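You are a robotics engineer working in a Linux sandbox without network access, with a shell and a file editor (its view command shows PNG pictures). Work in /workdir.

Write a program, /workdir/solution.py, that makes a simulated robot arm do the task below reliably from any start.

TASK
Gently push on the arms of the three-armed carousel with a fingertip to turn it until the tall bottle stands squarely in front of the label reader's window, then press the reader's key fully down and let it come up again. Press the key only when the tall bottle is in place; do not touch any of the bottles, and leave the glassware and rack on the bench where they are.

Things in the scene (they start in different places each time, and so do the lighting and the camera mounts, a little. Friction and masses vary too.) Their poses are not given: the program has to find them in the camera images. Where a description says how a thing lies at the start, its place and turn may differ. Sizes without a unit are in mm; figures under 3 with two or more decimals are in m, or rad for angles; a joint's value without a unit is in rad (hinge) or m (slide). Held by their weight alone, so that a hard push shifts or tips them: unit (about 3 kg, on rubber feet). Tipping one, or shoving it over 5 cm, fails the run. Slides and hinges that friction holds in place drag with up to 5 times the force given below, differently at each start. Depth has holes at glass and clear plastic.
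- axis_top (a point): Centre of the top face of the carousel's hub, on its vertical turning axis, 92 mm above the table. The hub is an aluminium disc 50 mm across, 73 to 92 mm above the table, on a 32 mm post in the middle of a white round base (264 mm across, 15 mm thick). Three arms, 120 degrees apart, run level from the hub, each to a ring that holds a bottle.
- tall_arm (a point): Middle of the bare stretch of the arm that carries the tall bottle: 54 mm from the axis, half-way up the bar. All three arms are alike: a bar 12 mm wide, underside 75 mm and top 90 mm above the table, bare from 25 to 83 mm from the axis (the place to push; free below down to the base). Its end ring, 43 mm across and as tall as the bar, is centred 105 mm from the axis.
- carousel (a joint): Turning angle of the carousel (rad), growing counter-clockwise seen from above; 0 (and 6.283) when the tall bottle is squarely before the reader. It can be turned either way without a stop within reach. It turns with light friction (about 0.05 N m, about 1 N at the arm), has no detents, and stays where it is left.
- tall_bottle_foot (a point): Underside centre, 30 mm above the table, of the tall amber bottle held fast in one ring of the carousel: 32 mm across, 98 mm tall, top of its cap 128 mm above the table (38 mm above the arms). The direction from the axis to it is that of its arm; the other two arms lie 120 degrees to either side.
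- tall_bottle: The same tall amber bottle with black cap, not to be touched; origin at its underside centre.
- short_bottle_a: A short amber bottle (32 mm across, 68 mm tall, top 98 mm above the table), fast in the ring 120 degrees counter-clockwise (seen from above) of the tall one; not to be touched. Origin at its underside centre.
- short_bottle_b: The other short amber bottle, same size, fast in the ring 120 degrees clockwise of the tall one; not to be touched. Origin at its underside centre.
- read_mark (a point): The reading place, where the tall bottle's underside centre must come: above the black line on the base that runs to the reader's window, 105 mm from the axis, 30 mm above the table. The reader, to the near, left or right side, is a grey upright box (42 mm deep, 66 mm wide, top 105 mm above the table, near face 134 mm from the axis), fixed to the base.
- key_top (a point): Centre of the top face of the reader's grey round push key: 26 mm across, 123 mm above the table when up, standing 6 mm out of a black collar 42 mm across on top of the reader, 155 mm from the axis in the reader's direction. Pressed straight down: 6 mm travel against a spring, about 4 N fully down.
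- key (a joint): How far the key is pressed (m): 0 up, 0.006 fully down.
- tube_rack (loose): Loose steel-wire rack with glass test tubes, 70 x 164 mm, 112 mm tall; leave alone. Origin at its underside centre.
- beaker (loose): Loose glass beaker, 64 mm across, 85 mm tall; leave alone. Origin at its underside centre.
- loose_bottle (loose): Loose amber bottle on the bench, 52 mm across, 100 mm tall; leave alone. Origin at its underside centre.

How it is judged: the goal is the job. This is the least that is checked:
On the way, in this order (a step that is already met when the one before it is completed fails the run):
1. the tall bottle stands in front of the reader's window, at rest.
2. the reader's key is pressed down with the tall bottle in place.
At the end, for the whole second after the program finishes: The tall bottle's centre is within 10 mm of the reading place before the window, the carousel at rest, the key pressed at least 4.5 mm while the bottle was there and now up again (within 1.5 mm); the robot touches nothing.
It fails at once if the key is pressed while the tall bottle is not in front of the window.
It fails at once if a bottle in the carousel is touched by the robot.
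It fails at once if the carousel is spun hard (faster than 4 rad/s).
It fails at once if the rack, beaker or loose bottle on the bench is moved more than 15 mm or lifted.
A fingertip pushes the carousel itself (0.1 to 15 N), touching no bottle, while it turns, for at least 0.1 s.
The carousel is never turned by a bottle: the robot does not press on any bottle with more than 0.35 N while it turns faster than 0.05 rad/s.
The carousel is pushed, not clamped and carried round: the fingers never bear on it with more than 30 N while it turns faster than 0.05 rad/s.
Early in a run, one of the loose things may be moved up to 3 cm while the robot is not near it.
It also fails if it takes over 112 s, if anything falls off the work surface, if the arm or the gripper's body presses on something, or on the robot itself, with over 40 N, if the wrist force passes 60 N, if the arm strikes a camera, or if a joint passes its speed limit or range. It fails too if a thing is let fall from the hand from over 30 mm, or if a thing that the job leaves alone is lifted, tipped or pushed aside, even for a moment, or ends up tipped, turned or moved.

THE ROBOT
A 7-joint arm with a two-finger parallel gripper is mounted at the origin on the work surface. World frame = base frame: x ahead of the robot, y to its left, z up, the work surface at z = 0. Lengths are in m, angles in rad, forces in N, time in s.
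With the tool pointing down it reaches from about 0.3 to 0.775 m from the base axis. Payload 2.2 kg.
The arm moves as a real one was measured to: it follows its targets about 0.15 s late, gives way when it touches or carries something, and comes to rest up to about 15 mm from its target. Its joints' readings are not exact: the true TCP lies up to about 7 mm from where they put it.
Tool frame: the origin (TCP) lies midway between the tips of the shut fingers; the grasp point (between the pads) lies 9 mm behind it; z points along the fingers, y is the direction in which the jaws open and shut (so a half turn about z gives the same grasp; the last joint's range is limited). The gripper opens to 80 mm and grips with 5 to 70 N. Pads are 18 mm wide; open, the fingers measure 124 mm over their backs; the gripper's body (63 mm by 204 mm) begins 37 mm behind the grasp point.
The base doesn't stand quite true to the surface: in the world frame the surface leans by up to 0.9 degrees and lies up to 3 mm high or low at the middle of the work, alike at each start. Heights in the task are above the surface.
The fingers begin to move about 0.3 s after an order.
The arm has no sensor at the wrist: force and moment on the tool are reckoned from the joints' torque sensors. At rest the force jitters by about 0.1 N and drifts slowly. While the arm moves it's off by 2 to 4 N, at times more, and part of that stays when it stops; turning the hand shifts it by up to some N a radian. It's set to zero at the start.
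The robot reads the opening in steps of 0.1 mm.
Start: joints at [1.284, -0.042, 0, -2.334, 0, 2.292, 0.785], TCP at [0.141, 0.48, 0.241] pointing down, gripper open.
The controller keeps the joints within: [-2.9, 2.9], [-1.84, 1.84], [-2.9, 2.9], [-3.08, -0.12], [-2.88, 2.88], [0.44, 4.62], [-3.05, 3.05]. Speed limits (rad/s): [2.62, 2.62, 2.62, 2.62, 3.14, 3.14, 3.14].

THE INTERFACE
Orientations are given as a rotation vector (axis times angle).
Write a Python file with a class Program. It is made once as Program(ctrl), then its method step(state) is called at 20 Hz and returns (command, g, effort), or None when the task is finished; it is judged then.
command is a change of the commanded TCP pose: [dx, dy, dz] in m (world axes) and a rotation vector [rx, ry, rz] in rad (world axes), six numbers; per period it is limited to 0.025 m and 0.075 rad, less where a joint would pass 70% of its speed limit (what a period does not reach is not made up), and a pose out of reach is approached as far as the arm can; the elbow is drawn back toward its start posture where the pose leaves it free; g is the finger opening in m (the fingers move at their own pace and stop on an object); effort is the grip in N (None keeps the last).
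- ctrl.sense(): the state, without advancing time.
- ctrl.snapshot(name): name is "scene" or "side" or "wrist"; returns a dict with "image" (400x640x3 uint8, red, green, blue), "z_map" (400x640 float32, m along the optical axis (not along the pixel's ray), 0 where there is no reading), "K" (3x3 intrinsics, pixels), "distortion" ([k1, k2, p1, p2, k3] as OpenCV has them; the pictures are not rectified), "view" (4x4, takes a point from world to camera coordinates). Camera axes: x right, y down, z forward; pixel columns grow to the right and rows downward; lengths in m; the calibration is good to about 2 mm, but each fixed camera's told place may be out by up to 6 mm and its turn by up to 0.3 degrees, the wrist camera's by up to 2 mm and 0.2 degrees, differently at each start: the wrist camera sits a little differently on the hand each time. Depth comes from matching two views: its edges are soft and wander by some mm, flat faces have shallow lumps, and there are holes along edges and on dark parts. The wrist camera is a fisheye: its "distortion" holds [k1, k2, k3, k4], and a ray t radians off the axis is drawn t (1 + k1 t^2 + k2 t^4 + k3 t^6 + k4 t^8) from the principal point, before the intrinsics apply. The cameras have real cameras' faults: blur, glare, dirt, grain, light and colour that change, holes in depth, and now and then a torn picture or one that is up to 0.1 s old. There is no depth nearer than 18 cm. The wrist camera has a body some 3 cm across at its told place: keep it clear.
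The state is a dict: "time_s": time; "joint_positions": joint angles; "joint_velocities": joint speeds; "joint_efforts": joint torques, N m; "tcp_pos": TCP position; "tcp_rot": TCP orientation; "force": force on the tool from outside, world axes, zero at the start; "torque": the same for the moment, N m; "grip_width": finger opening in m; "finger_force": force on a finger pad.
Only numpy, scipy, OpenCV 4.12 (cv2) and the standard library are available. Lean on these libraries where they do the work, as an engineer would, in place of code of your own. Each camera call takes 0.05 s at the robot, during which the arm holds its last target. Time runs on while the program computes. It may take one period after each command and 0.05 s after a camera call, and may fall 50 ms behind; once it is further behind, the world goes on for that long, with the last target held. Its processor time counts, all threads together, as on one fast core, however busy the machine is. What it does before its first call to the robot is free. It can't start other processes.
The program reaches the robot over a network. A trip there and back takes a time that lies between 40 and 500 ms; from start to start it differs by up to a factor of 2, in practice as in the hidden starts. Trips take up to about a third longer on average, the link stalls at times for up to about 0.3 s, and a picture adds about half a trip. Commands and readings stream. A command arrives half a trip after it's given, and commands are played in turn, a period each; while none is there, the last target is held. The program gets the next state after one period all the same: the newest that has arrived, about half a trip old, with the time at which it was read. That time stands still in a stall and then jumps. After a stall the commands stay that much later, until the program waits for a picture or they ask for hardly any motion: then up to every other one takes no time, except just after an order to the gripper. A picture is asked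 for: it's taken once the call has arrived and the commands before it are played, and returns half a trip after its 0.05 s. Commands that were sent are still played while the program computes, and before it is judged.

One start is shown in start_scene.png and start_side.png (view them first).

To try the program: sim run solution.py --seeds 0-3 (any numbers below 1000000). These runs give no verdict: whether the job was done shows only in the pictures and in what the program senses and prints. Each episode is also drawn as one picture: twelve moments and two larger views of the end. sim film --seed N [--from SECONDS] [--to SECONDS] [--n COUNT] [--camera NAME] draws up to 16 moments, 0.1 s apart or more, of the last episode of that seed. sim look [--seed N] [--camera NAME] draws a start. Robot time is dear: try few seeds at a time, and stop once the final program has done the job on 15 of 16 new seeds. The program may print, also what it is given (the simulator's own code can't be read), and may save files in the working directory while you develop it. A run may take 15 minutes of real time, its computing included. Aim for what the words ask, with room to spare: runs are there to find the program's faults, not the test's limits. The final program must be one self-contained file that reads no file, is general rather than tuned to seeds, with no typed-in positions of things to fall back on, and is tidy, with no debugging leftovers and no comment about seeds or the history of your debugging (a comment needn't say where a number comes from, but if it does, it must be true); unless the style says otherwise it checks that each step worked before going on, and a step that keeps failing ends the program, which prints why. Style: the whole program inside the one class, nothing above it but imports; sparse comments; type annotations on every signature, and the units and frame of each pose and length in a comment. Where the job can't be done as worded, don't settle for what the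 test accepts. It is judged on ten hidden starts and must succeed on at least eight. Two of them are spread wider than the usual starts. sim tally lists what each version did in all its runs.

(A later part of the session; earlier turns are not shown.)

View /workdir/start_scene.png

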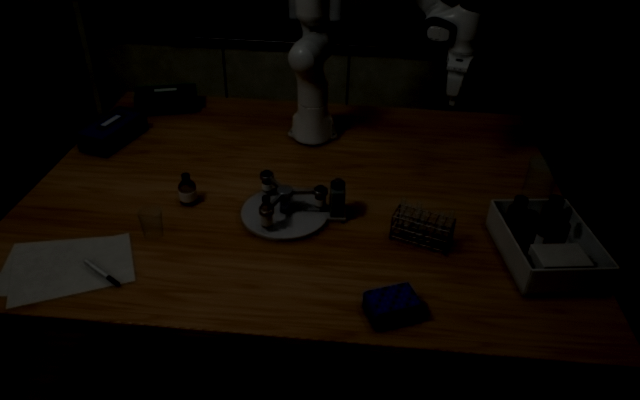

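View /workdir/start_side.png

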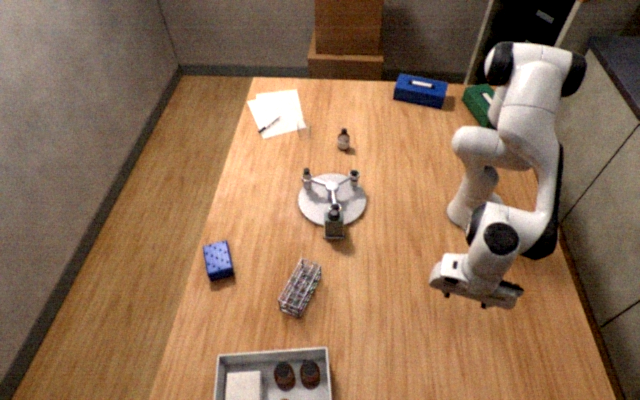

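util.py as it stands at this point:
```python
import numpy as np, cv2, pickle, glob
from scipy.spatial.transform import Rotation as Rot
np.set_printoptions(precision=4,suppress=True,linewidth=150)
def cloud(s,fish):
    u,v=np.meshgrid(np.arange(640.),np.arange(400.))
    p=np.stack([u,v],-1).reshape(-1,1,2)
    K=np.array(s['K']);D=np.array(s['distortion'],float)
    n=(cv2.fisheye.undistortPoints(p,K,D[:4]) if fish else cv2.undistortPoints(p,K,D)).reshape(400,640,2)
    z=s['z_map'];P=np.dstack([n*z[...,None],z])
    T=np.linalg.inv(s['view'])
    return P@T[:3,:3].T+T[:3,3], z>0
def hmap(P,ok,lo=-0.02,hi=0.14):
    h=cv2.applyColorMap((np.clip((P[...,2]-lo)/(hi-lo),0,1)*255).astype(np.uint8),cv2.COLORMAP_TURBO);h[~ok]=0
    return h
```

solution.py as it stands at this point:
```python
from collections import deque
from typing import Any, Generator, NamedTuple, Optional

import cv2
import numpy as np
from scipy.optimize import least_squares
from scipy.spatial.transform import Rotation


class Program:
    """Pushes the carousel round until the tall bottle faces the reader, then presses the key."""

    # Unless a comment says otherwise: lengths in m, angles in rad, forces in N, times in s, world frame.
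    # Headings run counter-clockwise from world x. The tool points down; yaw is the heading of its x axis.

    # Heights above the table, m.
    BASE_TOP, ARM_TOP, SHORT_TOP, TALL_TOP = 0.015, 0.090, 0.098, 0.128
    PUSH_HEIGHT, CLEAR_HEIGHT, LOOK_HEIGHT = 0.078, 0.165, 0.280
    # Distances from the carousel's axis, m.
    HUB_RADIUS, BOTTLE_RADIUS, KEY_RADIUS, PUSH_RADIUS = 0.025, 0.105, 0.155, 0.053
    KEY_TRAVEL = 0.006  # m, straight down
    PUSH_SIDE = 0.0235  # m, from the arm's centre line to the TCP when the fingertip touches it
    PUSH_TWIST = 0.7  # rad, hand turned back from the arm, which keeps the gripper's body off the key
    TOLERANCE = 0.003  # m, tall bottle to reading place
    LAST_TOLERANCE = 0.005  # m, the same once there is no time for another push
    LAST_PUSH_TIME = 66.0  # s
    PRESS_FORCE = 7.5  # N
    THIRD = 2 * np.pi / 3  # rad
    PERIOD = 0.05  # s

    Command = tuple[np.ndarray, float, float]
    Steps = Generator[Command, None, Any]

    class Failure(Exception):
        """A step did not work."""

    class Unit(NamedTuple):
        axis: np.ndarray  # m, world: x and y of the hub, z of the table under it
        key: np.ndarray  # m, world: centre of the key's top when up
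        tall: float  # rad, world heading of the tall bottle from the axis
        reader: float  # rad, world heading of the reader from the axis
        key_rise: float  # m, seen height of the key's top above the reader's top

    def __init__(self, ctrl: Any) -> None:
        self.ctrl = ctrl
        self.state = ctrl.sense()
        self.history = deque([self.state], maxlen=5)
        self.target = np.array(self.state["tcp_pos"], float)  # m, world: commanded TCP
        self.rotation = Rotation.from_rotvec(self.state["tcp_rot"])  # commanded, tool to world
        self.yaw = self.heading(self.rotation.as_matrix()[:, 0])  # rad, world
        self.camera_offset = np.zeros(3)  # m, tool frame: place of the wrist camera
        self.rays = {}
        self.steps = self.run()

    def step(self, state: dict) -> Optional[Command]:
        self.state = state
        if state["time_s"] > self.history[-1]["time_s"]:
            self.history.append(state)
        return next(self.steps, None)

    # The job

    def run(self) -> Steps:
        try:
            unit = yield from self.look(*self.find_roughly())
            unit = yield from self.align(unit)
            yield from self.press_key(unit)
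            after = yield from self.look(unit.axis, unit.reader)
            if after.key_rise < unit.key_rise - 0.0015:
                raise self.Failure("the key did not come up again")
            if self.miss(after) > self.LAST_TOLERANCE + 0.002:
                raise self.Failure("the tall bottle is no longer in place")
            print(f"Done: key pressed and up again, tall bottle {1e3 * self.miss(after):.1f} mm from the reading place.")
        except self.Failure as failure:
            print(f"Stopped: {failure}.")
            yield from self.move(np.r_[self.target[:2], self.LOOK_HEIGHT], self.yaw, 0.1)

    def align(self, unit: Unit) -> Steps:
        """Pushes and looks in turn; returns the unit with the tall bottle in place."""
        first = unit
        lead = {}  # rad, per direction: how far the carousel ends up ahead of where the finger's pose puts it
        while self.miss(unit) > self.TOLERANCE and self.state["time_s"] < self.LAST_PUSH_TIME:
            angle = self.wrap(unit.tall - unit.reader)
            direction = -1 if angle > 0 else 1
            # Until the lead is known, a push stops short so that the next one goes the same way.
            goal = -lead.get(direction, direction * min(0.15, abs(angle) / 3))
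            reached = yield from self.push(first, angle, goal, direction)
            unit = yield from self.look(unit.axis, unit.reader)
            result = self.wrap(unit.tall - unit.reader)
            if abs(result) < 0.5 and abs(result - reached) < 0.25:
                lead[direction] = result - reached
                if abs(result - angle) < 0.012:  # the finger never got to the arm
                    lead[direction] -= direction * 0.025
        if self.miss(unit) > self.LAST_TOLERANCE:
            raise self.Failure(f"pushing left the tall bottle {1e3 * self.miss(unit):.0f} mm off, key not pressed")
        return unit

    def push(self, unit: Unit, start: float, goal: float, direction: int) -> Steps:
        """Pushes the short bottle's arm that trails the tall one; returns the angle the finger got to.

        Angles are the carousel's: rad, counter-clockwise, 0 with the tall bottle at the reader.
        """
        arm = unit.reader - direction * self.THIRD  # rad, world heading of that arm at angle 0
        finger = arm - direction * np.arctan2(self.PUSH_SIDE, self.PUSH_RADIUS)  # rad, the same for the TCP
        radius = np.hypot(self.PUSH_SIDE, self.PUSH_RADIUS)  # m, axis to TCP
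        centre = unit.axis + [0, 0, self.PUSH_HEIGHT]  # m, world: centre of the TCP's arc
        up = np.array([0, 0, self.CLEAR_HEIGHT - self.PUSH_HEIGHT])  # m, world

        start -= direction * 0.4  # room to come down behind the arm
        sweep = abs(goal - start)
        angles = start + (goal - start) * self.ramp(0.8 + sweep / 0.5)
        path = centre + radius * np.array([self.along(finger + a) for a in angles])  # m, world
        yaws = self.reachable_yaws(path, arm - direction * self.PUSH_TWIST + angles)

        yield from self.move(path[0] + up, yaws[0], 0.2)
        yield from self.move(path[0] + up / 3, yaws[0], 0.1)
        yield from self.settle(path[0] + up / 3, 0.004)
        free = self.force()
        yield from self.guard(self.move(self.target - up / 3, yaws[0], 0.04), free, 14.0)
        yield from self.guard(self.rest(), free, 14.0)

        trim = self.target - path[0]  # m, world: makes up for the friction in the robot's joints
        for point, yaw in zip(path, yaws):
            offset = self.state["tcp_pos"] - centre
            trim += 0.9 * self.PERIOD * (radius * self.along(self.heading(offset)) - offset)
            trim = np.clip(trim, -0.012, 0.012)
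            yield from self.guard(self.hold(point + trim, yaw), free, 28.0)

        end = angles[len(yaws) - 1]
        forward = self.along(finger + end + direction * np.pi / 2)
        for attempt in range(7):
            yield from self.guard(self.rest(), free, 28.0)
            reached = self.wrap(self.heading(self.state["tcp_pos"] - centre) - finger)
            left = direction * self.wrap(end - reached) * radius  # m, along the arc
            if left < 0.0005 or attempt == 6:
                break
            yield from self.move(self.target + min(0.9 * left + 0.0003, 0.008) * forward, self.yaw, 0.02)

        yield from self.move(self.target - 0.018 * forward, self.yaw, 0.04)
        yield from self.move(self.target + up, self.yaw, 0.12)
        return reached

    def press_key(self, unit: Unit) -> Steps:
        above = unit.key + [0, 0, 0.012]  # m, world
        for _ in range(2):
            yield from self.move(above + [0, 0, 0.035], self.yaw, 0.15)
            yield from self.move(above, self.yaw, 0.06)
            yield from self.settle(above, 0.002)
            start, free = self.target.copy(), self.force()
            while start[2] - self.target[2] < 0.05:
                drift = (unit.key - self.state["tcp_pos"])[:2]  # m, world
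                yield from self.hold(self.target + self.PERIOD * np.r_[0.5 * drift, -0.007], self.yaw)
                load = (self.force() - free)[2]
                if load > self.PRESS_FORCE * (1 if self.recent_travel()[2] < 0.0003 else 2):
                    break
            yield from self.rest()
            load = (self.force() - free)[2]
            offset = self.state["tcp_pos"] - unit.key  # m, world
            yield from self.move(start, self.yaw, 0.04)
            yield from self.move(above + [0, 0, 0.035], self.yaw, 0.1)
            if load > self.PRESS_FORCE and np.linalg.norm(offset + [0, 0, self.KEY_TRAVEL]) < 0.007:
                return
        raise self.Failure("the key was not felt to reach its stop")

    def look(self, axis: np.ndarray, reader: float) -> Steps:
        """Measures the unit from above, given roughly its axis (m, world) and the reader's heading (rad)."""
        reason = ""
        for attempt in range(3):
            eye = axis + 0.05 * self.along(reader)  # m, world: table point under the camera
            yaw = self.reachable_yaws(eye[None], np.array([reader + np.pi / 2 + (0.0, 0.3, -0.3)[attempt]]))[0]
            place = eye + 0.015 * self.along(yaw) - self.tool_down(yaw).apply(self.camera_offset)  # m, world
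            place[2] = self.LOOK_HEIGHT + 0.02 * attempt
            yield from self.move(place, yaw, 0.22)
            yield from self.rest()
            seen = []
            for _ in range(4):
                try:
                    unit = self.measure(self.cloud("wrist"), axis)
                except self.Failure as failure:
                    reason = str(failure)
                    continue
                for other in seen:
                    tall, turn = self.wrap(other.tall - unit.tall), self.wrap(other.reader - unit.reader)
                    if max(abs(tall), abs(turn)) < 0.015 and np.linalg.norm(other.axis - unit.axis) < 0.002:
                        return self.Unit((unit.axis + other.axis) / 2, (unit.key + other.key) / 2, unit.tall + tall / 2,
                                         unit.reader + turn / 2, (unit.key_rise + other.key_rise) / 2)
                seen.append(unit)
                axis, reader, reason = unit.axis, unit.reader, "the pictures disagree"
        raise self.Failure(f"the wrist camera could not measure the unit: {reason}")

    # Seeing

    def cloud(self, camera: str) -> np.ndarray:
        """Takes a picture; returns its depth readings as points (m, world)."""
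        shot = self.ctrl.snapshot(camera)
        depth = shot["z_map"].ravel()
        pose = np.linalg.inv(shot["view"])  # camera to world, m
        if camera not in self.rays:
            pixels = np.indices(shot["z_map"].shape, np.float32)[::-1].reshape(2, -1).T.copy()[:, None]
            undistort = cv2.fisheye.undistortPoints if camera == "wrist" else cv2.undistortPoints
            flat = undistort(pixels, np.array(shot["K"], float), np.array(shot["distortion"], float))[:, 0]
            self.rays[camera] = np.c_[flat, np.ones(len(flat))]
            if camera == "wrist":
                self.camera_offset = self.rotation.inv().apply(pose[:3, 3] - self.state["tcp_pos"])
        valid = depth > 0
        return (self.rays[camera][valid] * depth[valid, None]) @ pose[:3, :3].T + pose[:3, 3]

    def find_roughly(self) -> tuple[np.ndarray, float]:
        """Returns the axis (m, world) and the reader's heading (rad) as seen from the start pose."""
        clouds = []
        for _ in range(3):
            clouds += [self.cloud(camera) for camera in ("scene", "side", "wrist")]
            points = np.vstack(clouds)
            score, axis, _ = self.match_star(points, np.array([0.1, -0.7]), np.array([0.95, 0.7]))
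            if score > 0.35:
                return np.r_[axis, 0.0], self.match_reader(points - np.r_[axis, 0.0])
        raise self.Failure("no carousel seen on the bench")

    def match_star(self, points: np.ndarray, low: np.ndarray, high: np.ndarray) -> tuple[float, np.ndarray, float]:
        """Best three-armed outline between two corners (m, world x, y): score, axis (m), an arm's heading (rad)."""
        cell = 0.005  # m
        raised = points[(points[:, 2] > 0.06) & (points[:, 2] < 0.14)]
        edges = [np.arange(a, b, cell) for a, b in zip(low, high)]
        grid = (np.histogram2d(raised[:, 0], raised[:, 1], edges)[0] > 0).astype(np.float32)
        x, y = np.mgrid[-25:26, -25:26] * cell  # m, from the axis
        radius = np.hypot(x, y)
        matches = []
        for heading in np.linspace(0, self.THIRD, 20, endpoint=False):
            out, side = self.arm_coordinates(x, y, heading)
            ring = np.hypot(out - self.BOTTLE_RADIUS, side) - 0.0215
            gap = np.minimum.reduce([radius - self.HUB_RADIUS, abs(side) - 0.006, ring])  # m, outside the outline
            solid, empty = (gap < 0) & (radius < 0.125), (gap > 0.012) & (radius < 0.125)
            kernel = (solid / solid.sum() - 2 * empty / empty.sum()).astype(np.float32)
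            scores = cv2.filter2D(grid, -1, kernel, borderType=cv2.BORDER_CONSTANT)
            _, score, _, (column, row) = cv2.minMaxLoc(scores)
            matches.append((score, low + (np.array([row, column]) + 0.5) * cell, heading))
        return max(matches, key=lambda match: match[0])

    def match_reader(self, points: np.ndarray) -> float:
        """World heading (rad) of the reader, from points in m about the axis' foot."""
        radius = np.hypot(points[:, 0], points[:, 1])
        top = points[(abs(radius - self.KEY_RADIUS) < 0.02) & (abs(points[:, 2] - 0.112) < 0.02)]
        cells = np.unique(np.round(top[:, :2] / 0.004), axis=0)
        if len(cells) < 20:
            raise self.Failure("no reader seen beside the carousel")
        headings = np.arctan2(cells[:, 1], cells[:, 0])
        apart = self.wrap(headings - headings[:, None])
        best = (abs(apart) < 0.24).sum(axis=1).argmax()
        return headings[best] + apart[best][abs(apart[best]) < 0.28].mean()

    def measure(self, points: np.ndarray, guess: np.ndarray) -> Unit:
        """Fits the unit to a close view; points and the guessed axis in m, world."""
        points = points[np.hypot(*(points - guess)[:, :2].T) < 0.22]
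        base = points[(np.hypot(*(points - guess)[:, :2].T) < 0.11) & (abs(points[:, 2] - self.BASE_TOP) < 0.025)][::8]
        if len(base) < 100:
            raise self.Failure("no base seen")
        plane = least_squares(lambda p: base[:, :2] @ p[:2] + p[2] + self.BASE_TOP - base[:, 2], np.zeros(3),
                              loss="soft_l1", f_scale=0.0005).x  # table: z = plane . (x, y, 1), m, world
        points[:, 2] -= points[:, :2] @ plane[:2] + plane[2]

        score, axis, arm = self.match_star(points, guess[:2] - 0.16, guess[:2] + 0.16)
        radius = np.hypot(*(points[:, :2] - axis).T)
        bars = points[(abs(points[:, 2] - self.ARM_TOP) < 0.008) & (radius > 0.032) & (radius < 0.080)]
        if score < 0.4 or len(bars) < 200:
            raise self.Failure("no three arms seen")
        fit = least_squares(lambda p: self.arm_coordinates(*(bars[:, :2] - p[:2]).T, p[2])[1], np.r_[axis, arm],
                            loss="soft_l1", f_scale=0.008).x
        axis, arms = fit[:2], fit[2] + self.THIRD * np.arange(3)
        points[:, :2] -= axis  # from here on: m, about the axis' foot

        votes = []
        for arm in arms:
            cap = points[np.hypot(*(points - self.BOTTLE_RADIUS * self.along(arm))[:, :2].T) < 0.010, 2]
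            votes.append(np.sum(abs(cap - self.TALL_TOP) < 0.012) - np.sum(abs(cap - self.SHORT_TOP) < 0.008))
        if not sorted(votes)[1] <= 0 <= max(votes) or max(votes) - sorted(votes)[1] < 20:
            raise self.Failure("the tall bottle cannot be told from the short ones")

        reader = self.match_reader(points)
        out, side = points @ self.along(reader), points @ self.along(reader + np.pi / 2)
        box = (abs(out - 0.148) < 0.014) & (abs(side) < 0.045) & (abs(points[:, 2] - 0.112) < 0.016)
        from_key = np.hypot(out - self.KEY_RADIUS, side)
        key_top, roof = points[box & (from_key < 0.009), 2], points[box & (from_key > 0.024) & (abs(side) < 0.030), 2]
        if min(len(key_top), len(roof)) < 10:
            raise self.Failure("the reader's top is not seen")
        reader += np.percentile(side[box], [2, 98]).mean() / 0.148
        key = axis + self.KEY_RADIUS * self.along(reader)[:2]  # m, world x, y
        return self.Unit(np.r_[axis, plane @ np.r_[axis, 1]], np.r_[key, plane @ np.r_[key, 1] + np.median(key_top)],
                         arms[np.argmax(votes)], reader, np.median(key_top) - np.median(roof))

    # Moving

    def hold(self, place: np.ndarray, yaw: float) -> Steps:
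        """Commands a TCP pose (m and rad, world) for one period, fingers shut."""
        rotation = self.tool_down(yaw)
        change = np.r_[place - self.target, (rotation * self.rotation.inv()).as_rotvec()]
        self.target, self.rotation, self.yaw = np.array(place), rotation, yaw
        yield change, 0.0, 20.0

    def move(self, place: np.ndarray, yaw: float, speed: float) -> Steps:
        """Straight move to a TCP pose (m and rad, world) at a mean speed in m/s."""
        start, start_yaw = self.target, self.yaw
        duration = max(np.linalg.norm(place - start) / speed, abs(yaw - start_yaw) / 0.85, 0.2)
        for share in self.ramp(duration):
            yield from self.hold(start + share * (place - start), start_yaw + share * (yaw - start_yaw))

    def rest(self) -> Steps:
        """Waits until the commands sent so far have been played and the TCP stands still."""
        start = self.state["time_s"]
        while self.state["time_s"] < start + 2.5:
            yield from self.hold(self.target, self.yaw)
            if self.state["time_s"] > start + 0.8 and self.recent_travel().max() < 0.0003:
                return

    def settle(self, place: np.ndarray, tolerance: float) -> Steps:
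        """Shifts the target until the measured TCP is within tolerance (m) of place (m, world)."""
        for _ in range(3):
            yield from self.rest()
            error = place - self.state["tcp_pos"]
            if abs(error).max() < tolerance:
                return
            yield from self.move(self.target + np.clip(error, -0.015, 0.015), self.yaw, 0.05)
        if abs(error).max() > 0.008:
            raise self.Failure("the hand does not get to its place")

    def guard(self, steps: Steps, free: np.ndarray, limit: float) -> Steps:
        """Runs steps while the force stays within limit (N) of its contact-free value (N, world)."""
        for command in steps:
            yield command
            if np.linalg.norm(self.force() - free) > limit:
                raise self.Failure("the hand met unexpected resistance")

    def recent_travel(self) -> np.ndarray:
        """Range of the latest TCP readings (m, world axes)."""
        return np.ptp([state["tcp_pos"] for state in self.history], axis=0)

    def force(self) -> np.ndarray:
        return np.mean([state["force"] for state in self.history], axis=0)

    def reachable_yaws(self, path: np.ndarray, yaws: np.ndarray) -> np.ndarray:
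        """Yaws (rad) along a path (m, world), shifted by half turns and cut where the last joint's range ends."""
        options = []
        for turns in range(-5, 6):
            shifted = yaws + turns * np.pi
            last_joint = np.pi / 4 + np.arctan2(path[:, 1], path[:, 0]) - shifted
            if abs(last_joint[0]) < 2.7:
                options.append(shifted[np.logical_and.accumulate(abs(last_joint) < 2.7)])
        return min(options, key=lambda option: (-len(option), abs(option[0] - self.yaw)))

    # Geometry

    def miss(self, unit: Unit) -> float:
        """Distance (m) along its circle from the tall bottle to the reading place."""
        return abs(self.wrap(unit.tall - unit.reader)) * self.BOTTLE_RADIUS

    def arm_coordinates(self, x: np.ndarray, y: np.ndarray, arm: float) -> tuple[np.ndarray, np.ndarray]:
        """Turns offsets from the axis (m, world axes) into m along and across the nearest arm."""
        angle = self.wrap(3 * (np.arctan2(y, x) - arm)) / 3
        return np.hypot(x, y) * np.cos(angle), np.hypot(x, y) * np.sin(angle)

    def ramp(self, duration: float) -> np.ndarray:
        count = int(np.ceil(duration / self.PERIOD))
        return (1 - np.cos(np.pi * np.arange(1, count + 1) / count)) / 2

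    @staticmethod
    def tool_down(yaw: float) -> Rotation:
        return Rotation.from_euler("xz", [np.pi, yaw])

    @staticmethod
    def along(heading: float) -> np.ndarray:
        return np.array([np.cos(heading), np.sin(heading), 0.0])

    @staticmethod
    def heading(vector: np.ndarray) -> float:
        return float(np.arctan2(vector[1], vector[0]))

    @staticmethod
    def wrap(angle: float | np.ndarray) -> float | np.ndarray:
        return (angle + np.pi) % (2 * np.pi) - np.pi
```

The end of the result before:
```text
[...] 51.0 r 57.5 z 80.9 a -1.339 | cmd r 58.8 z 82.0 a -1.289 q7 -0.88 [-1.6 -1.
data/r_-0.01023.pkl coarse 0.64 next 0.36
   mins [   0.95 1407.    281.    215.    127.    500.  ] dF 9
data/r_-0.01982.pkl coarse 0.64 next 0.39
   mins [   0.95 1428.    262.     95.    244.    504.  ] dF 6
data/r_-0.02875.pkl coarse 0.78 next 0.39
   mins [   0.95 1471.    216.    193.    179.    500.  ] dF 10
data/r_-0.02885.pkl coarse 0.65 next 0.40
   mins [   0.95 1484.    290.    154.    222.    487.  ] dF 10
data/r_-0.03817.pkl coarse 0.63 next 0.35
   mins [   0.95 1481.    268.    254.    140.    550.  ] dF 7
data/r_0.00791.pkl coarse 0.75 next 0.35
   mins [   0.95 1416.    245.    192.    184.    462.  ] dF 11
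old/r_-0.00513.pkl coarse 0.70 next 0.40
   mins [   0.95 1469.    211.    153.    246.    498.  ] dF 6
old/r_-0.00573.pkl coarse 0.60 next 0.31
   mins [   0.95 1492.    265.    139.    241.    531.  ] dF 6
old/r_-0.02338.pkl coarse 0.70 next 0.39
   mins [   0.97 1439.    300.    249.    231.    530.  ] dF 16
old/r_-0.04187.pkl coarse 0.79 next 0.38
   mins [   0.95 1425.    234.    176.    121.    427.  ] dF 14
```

```bash
cd /workdir; cat > an8.py <<'E'
from util import *
from solution import Program
class C:
    def __init__(s,st,sh): s.st=st;s.sh=list(sh)
    def sense(s): return s.st
    def snapshot(s,n): return s.sh.pop(0)[1]
lo,hi=np.array([0.1, -0.7]), np.array([0.95, 0.7])
for f in sorted(glob.glob('data/r_*')+glob.glob('old/r_*')):
    log,shots,ev=pickle.load(open(f,'rb'));p=Program(C(log[0][0],shots));ax,_,_,rd=ev[0][2][:4]
    cl=[p.cloud(n) for n in('scene','side','wrist')];o=''
    for P in (cl[0],cl[1],np.vstack(cl)):
        s,a,_=p.match_star(P,lo,hi);n=p.match_star(P[np.hypot(*(P-ax)[:,:2].T)>.2],lo,hi)[0]
        o+='| %.2f/%.2f e%3.0f rd %5.2f '%(s,n,1e3*np.linalg.norm(a-ax[:2]),p.wrap(p.match_reader(P-np.r_[a,0])-rd))
    print(o)
E
python3 an8.py
```

```text
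| 0.45/0.27 e 24 rd -0.03 | 0.56/0.32 e 30 rd  0.04 | 0.64/0.36 e 24 rd  0.03 
| 0.53/0.33 e 35 rd  0.11 | 0.49/0.27 e 22 rd -0.00 | 0.64/0.39 e 28 rd  0.05 
| 0.57/0.31 e 31 rd -0.11 | 0.57/0.29 e 36 rd -0.02 | 0.78/0.39 e 31 rd -0.07 
| 0.58/0.34 e 30 rd -0.12 | 0.53/0.27 e 30 rd  0.00 | 0.65/0.40 e 30 rd -0.05 
| 0.46/0.25 e 28 rd -0.04 | 0.51/0.29 e 33 rd -0.02 | 0.63/0.35 e 33 rd  0.00 
| 0.49/0.28 e  7 rd -0.04 | 0.68/0.26 e 10 rd -0.04 | 0.75/0.35 e 10 rd  0.02 
| 0.57/0.35 e 24 rd -0.01 | 0.47/0.25 e 26 rd -0.09 | 0.70/0.40 e 26 rd -0.05 
| 0.62/0.29 e 22 rd -0.07 | 0.44/0.30 e  8 rd -0.01 | 0.60/0.31 e 17 rd  0.04 
| 0.53/0.36 e 31 rd -0.07 | 0.55/0.33 e 21 rd  0.02 | 0.70/0.39 e 24 rd -0.01 
| 0.66/0.30 e 30 rd  0.11 | 0.62/0.27 e 34 rd  0.04 | 0.79/0.38 e 34 rd  0.10
```

```bash
cd /workdir; python3 - <<'E'
s=open('solution.py').read()
def rep(a,b):
    global s
    assert s.count(a)==1,a
    s=s.replace(a,b)
rep("score > 0.35","score > 0.5")
rep("score < 0.4 or","score < 0.7 or")
rep("0.155, 0.053","0.155, 0.051")
rep("""        yield from self.move(self.target - 0.018 * forward, self.yaw, 0.04)
        yield from self.move(self.target + up, self.yaw, 0.12)
""","""        away = -0.016 * forward - 0.004 * self.along(finger + end)  # m, world: off the arm, toward the hub
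        yield from self.move(self.target + away + 0.15 * up, self.yaw, 0.04)
        yield from self.move(self.target + 0.85 * up, self.yaw, 0.1)
""")
rep("        free = self.force()\n        yield from self.guard(self.move","        free = self.force()  # N, world: the reading without contact\n        yield from self.guard(self.move")
rep('offset = self.state["tcp_pos"] - centre\n','offset = self.state["tcp_pos"] - centre  # m, world\n')
rep("start, free = self.target.copy(), self.force()\n","start, free = self.target.copy(), self.force()  # m and N, world\n")
rep('error = place - self.state["tcp_pos"]\n','error = place - self.state["tcp_pos"]  # m, world\n')
rep("points @ self.along(reader + np.pi / 2)\n","points @ self.along(reader + np.pi / 2)  # m, reader's axes\n")
rep("from_key = np.hypot(out - self.KEY_RADIUS, side)\n","from_key = np.hypot(out - self.KEY_RADIUS, side)  # m, level, from the key's centre\n")
rep("radius = np.hypot(*(points[:, :2] - axis).T)\n","radius = np.hypot(*(points[:, :2] - axis).T)  # m, from the axis\n")
rep("0.4  # room","0.4  # rad, room")
rep('''f"Done: key pressed and up again, tall bottle {1e3 * self.miss(after):.1f} mm from the reading place."''','''f"Done: key pressed and up again, tall bottle {1e3 * self.miss(after):.1f} mm from its place."''')
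open('solution.py','w').write(s)
E
(cat solution.py devtail.py; echo PHOTO=0) > dev.py; mv data/r_* old/; sim run dev.py --seeds 20-21 | grep -v drawn; python3 an6.py
```

```text
seed 20: ran (75.61 s, 0.27 s of it while the program computed)
  peaks (forces smoothed over 0.04 s; joint_speed as a share of its limit): {'wrist_N': 10.8, 'joint_speed': 0.47}
  printed:
    6.8 look n=2 [ 0.6259 -0.0301  0.0036] d [ -1.5935 -27.5923   3.6144] reader 2.925 (0.007) angle 2.684 rise 0.0222
    23.8 push 2.684 -> 0.150 reached 0.154
    26.5 look n=2 [ 0.6275 -0.0302  0.0055] d [ 1.642  -0.0709  1.853 ] reader 2.932 (0.006) angle 0.134 rise 0.0225
    41.1 push 0.134 -> 0.020 reached 0.020
    43.6 look n=2 [ 0.6278 -0.0302  0.0055] d [ 0.241  -0.0221 -0.0117] reader 2.933 (0.001) angle 0.036 rise 0.0226
    57.4 push 0.036 -> -0.016 reached -0.010
    59.7 look n=2 [ 0.6278 -0.0302  0.0055] d [-0.0089 -0.0616 -0.0036] reader 2.933 (-0.000) angle 0.000 rise 0.0227
      key rest [-3.7  0.5 10.1] [ 3.2 -7.3  2.9]
      key rest [-0.1  0.2 12.6] [ 2.  -9.3  0.4]
      key rest [-0.5  0.  -6.7] [-3.  -9.3 12.6]
    72.7 look n=2 [ 0.6276 -0.0299  0.0054] d [-0.1434  0.3203 -0.033 ] reader 2.935 (0.002) angle -0.002 rise 0.0225
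    Done: key pressed and up again, tall bottle 0.2 mm from its place.
    tag -0.03947 t 72.7333
seed 21: ran (61.73 s, 0.21 s of it while the program computed)
  peaks (forces smoothed over 0.04 s; joint_speed as a share of its limit): {'wrist_N': 13.97, 'joint_speed': 0.35}
  printed:
    6.2 look n=2 [ 0.5941 -0.0192  0.0043] d [ 26.5582 -31.669    4.325 ] reader 1.846 (0.017) angle -2.475 rise 0.0223
    24.1 push -2.475 -> -0.150 reached -0.156
    27.1 look n=2 [ 0.5928 -0.0197  0.0035] d [-1.255  -0.4828 -0.8162] reader 1.847 (0.001) angle -0.227 rise 0.0226
    41.5 push -0.227 -> 0.071 reached 0.063
    44.2 look n=2 [ 0.5923 -0.0199  0.0035] d [-0.4692 -0.2238  0.0305] reader 1.842 (-0.005) angle -0.002 rise 0.0226
      key rest [-2.9 -2.   9.7] [-1.3 -1.4  0.7]
      key rest [-0.  -0.3 12. ] [-1.6 -0.3  0.3]
      key rest [-0.9 -0.2 -5.6] [-5.7 -0.4 13.9]
    58.5 look n=2 [ 0.5926 -0.0199  0.0037] d [0.2996 0.0003 0.1721] reader 1.845 (0.003) angle -0.005 rise 0.0224
    Done: key pressed and up again, tall bottle 0.5 mm from its place.
    tag -0.05140 t 58.4583
2 run
-0.03947 a0 2.68 finger/body-bottle [15. 22.] key 15 press-bottle 18 r 53..64 zmin 74 w 0.8 q7 -1.70..2.62 q4min -2.57 shift [ 0.1  0.2 -0. ]
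-0.05140 a0 -2.47 finger/body-bottle [18. 23.] key 18 press-bottle 19 r 54..64 zmin 77 w 0.7 q7 -2.51..1.42 q4min -2.59 shift [-0.2 -0.2  0.2]
```

```bash
cd /workdir; md5sum solution.py; sim run solution.py --seeds 100-107
```

```text
73e41bbb2f6b85eff792e4b9756dea17  solution.py
seed 100: ran (53.28 s, 0.12 s of it while the program computed)
  peaks (forces smoothed over 0.04 s; joint_speed as a share of its limit): {'wrist_N': 8.99, 'joint_speed': 0.45}
  printed:
    Done: key pressed and up again, tall bottle 1.4 mm from its place.
seed 101: ran (53.01 s, 0.13 s of it while the program computed)
  peaks (forces smoothed over 0.04 s; joint_speed as a share of its limit): {'wrist_N': 12.22, 'joint_speed': 0.42}
  printed:
    Done: key pressed and up again, tall bottle 1.1 mm from its place.
seed 102: ran (59.55 s, 0.12 s of it while the program computed)
  peaks (forces smoothed over 0.04 s; joint_speed as a share of its limit): {'wrist_N': 12.69, 'joint_speed': 0.44}
  printed:
    Done: key pressed and up again, tall bottle 1.8 mm from its place.
seed 103: ran (62.8 s, 0.13 s of it while the program computed)
  peaks (forces smoothed over 0.04 s; joint_speed as a share of its limit): {'wrist_N': 12.62, 'joint_speed': 0.48}
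  printed:
    Done: key pressed and up again, tall bottle 2.9 mm from its place.
seed 104: ran (55.97 s, 0.06 s of it while the program computed)
  peaks (forces smoothed over 0.04 s; joint_speed as a share of its limit): {'wrist_N': 12.81, 'joint_speed': 0.47}
  printed:
    Done: key pressed and up again, tall bottle 0.1 mm from its place.
seed 105: ran (80.06 s, 0.07 s of it while the program computed)
  peaks (forces smoothed over 0.04 s; joint_speed as a share of its limit): {'wrist_N': 12.06, 'joint_speed': 0.46}
  printed:
    Done: key pressed and up again, tall bottle 0.7 mm from its place.
seed 106: ran (58.68 s, 0.12 s of it while the program computed)
  peaks (forces smoothed over 0.04 s; joint_speed as a share of its limit): {'wrist_N': 11.45, 'joint_speed': 0.42}
  printed:
    Done: key pressed and up again, tall bottle 0.0 mm from its place.
seed 107: ran (74.57 s, 0.15 s of it while the program computed)
  peaks (forces smoothed over 0.04 s; joint_speed as a share of its limit): {'wrist_N': 14.66, 'joint_speed': 0.45}
  printed:
    Done: key pressed and up again, tall bottle 1.3 mm from its place.
seed 100 drawn, picture: /workdir/pics/film_26_100.png
seed 101 drawn, picture: /workdir/pics/film_26_101.png
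seed 102 drawn, picture: /workdir/pics/film_26_102.png
seed 103 drawn, picture: /workdir/pics/film_26_103.png
seed 104 drawn, picture: /workdir/pics/film_26_104.png
seed 105 drawn, picture: /workdir/pics/film_26_105.png
seed 106 drawn, picture: /workdir/pics/film_26_106.png
seed 107 drawn, picture: /workdir/pics/film_26_107.png
8 run
```

```bash
cd /workdir; sim run solution.py --seeds 108-115 | grep -v drawn; python3 -c "
import cv2,glob,numpy as np
I=[cv2.imread(glob.glob(f'pics/film_*_{s}.png')[0]) for s in range(100,116)]
g=lambda L,n:np.vstack([np.hstack(L[i:i+n]) for i in range(0,len(L),n)])
cv2.imwrite('pics/a.png',g([cv2.resize(i[755:945,200:440],None,fx=2,fy=2,interpolation=cv2.INTER_CUBIC) for i in I],4))
cv2.imwrite('pics/b.png',g([cv2.resize(np.vstack([i[75:175,:300],i[525:625,900:]]),None,fx=1.6,fy=1.6,interpolation=cv2.INTER_CUBIC) for i in I],4))
"; sim tally; md5sum solution.py
```

View /workdir/pics/a.png

View /workdir/pics/b.png

```text
seed 108: ran (68.44 s, 0.08 s of it while the program computed)
  peaks (forces smoothed over 0.04 s; joint_speed as a share of its limit): {'wrist_N': 11.31, 'joint_speed': 0.42}
  printed:
    Done: key pressed and up again, tall bottle 0.1 mm from its place.
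seed 109: ran (55.73 s, 0.11 s of it while the program computed)
  peaks (forces smoothed over 0.04 s; joint_speed as a share of its limit): {'wrist_N': 10.2, 'joint_speed': 0.41}
  printed:
    Done: key pressed and up again, tall bottle 2.1 mm from its place.
seed 110: ran (54.18 s, 0.1 s of it while the program computed)
  peaks (forces smoothed over 0.04 s; joint_speed as a share of its limit): {'wrist_N': 13.59, 'joint_speed': 0.46}
  printed:
    Done: key pressed and up again, tall bottle 2.5 mm from its place.
seed 111: ran (59.15 s, 0.1 s of it while the program computed)
  peaks (forces smoothed over 0.04 s; joint_speed as a share of its limit): {'wrist_N': 12.25, 'joint_speed': 0.48}
  printed:
    Done: key pressed and up again, tall bottle 2.4 mm from its place.
seed 112: ran (51.46 s, 0.09 s of it while the program computed)
  peaks (forces smoothed over 0.04 s; joint_speed as a share of its limit): {'wrist_N': 10.2, 'joint_speed': 0.47}
  printed:
    Done: key pressed and up again, tall bottle 1.3 mm from its place.
seed 113: ran (77.39 s, 0.1 s of it while the program computed)
  peaks (forces smoothed over 0.04 s; joint_speed as a share of its limit): {'wrist_N': 11.7, 'joint_speed': 0.45}
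  printed:
    Done: key pressed and up again, tall bottle 0.4 mm from its place.
seed 114: ran (61.31 s, 0.11 s of it while the program computed)
  peaks (forces smoothed over 0.04 s; joint_speed as a share of its limit): {'wrist_N': 10.73, 'joint_speed': 0.47}
  printed:
    Done: key pressed and up again, tall bottle 0.7 mm from its place.
seed 115: ran (51.86 s, 0.07 s of it while the program computed)
  peaks (forces smoothed over 0.04 s; joint_speed as a share of its limit): {'wrist_N': 9.77, 'joint_speed': 0.47}
  printed:
    Done: key pressed and up again, tall bottle 0.7 mm from its place.
8 run
version 1, probe0.py: 4 runs, on seeds 0-3; peak wrist force 0 N, highest fall 0 mm, largest shift of a thing to be left alone 0 mm
version 2, probe1.py: 2 runs, on seeds 0-1; peak wrist force 3 N, highest fall 0 mm, largest shift of a thing to be left alone 0 mm
version 3, dev.py: 1 runs, on seeds 0; peak wrist force 16 N, highest fall 0 mm, largest shift of a thing to be left alone 0 mm
version 4, dev.py: 3 runs, on seeds 1-3; peak wrist force 14 N, highest fall 0 mm, largest shift of a thing to be left alone 0 mm
version 5, dev.py: 6 runs, on seeds 10-15; peak wrist force 15 N, highest fall 0 mm, largest shift of a thing to be left alone 0 mm
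version 6, dev.py: 2 runs, on seeds 20-21; peak wrist force 14 N, highest fall 0 mm, largest shift of a thing to be left alone 0 mm
version 7, solution.py as it stands: 16 runs, on seeds 100-115; peak wrist force 15 N, highest fall 0 mm, largest shift of a thing to be left alone 0 mm
73e41bbb2f6b85eff792e4b9756dea17  solution.py
```

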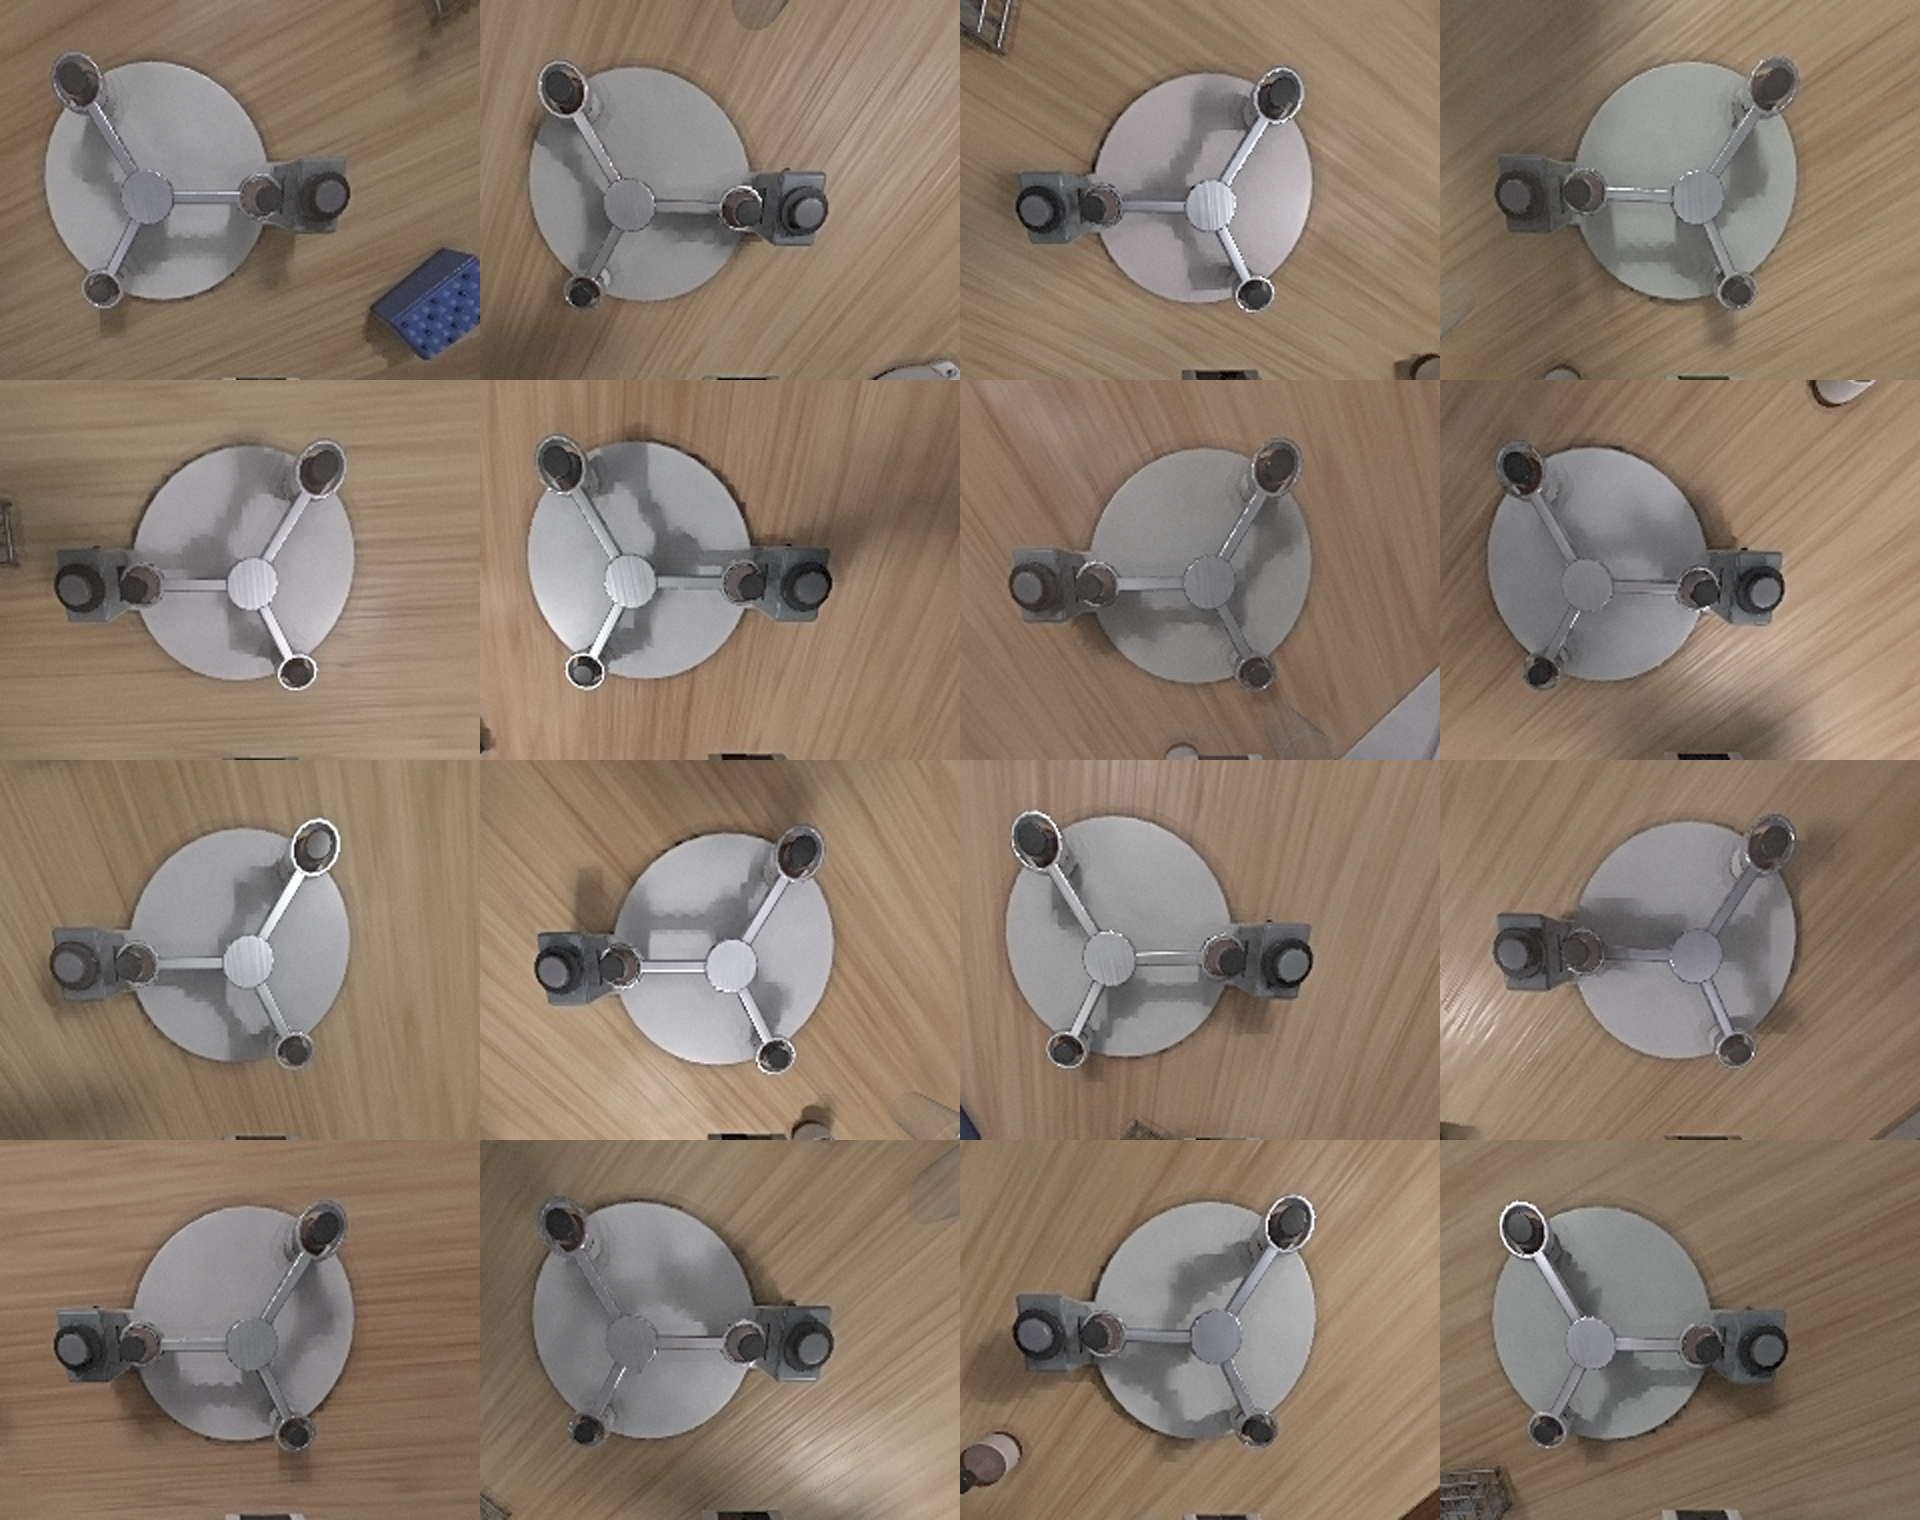

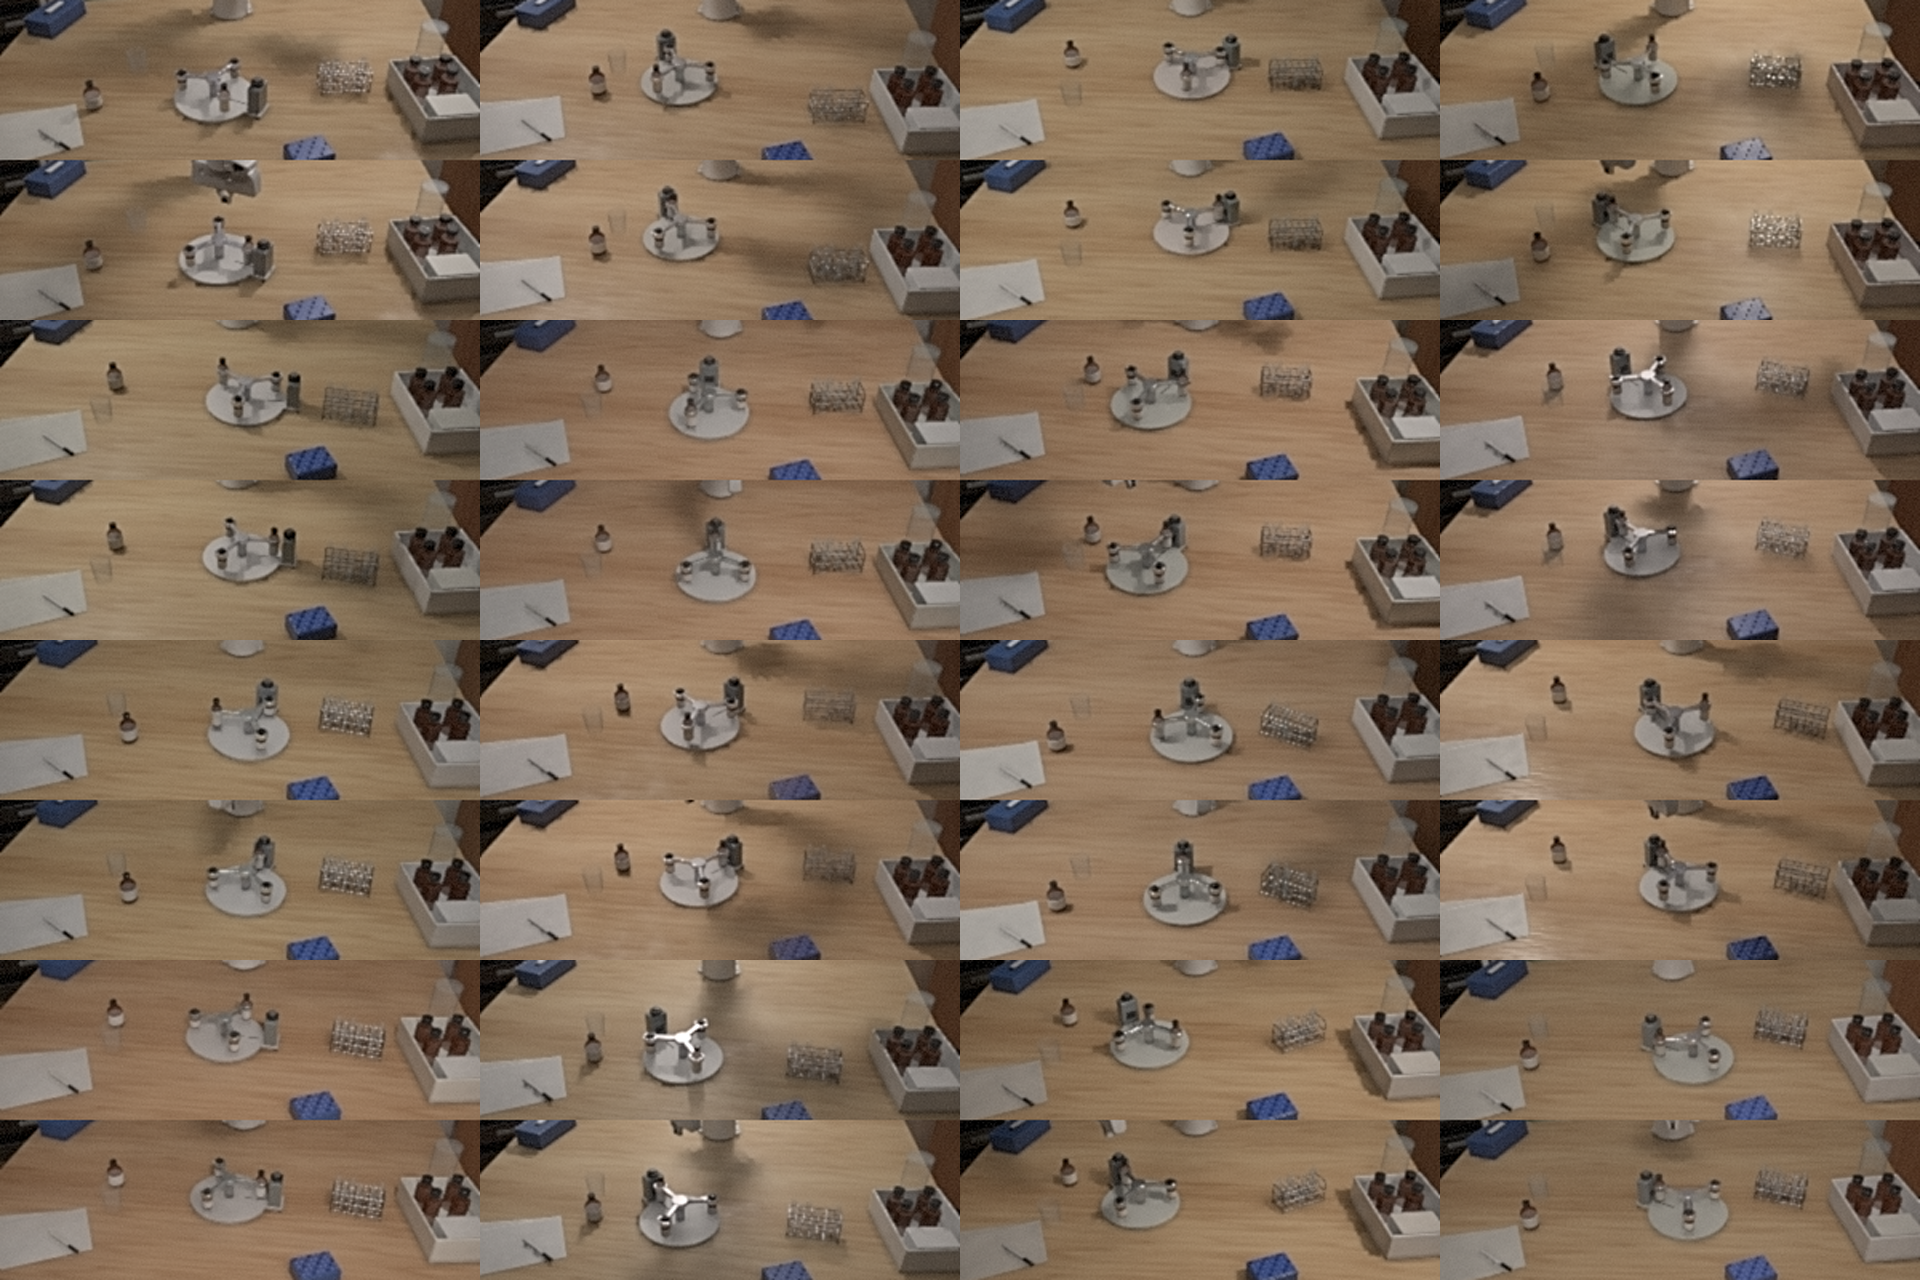

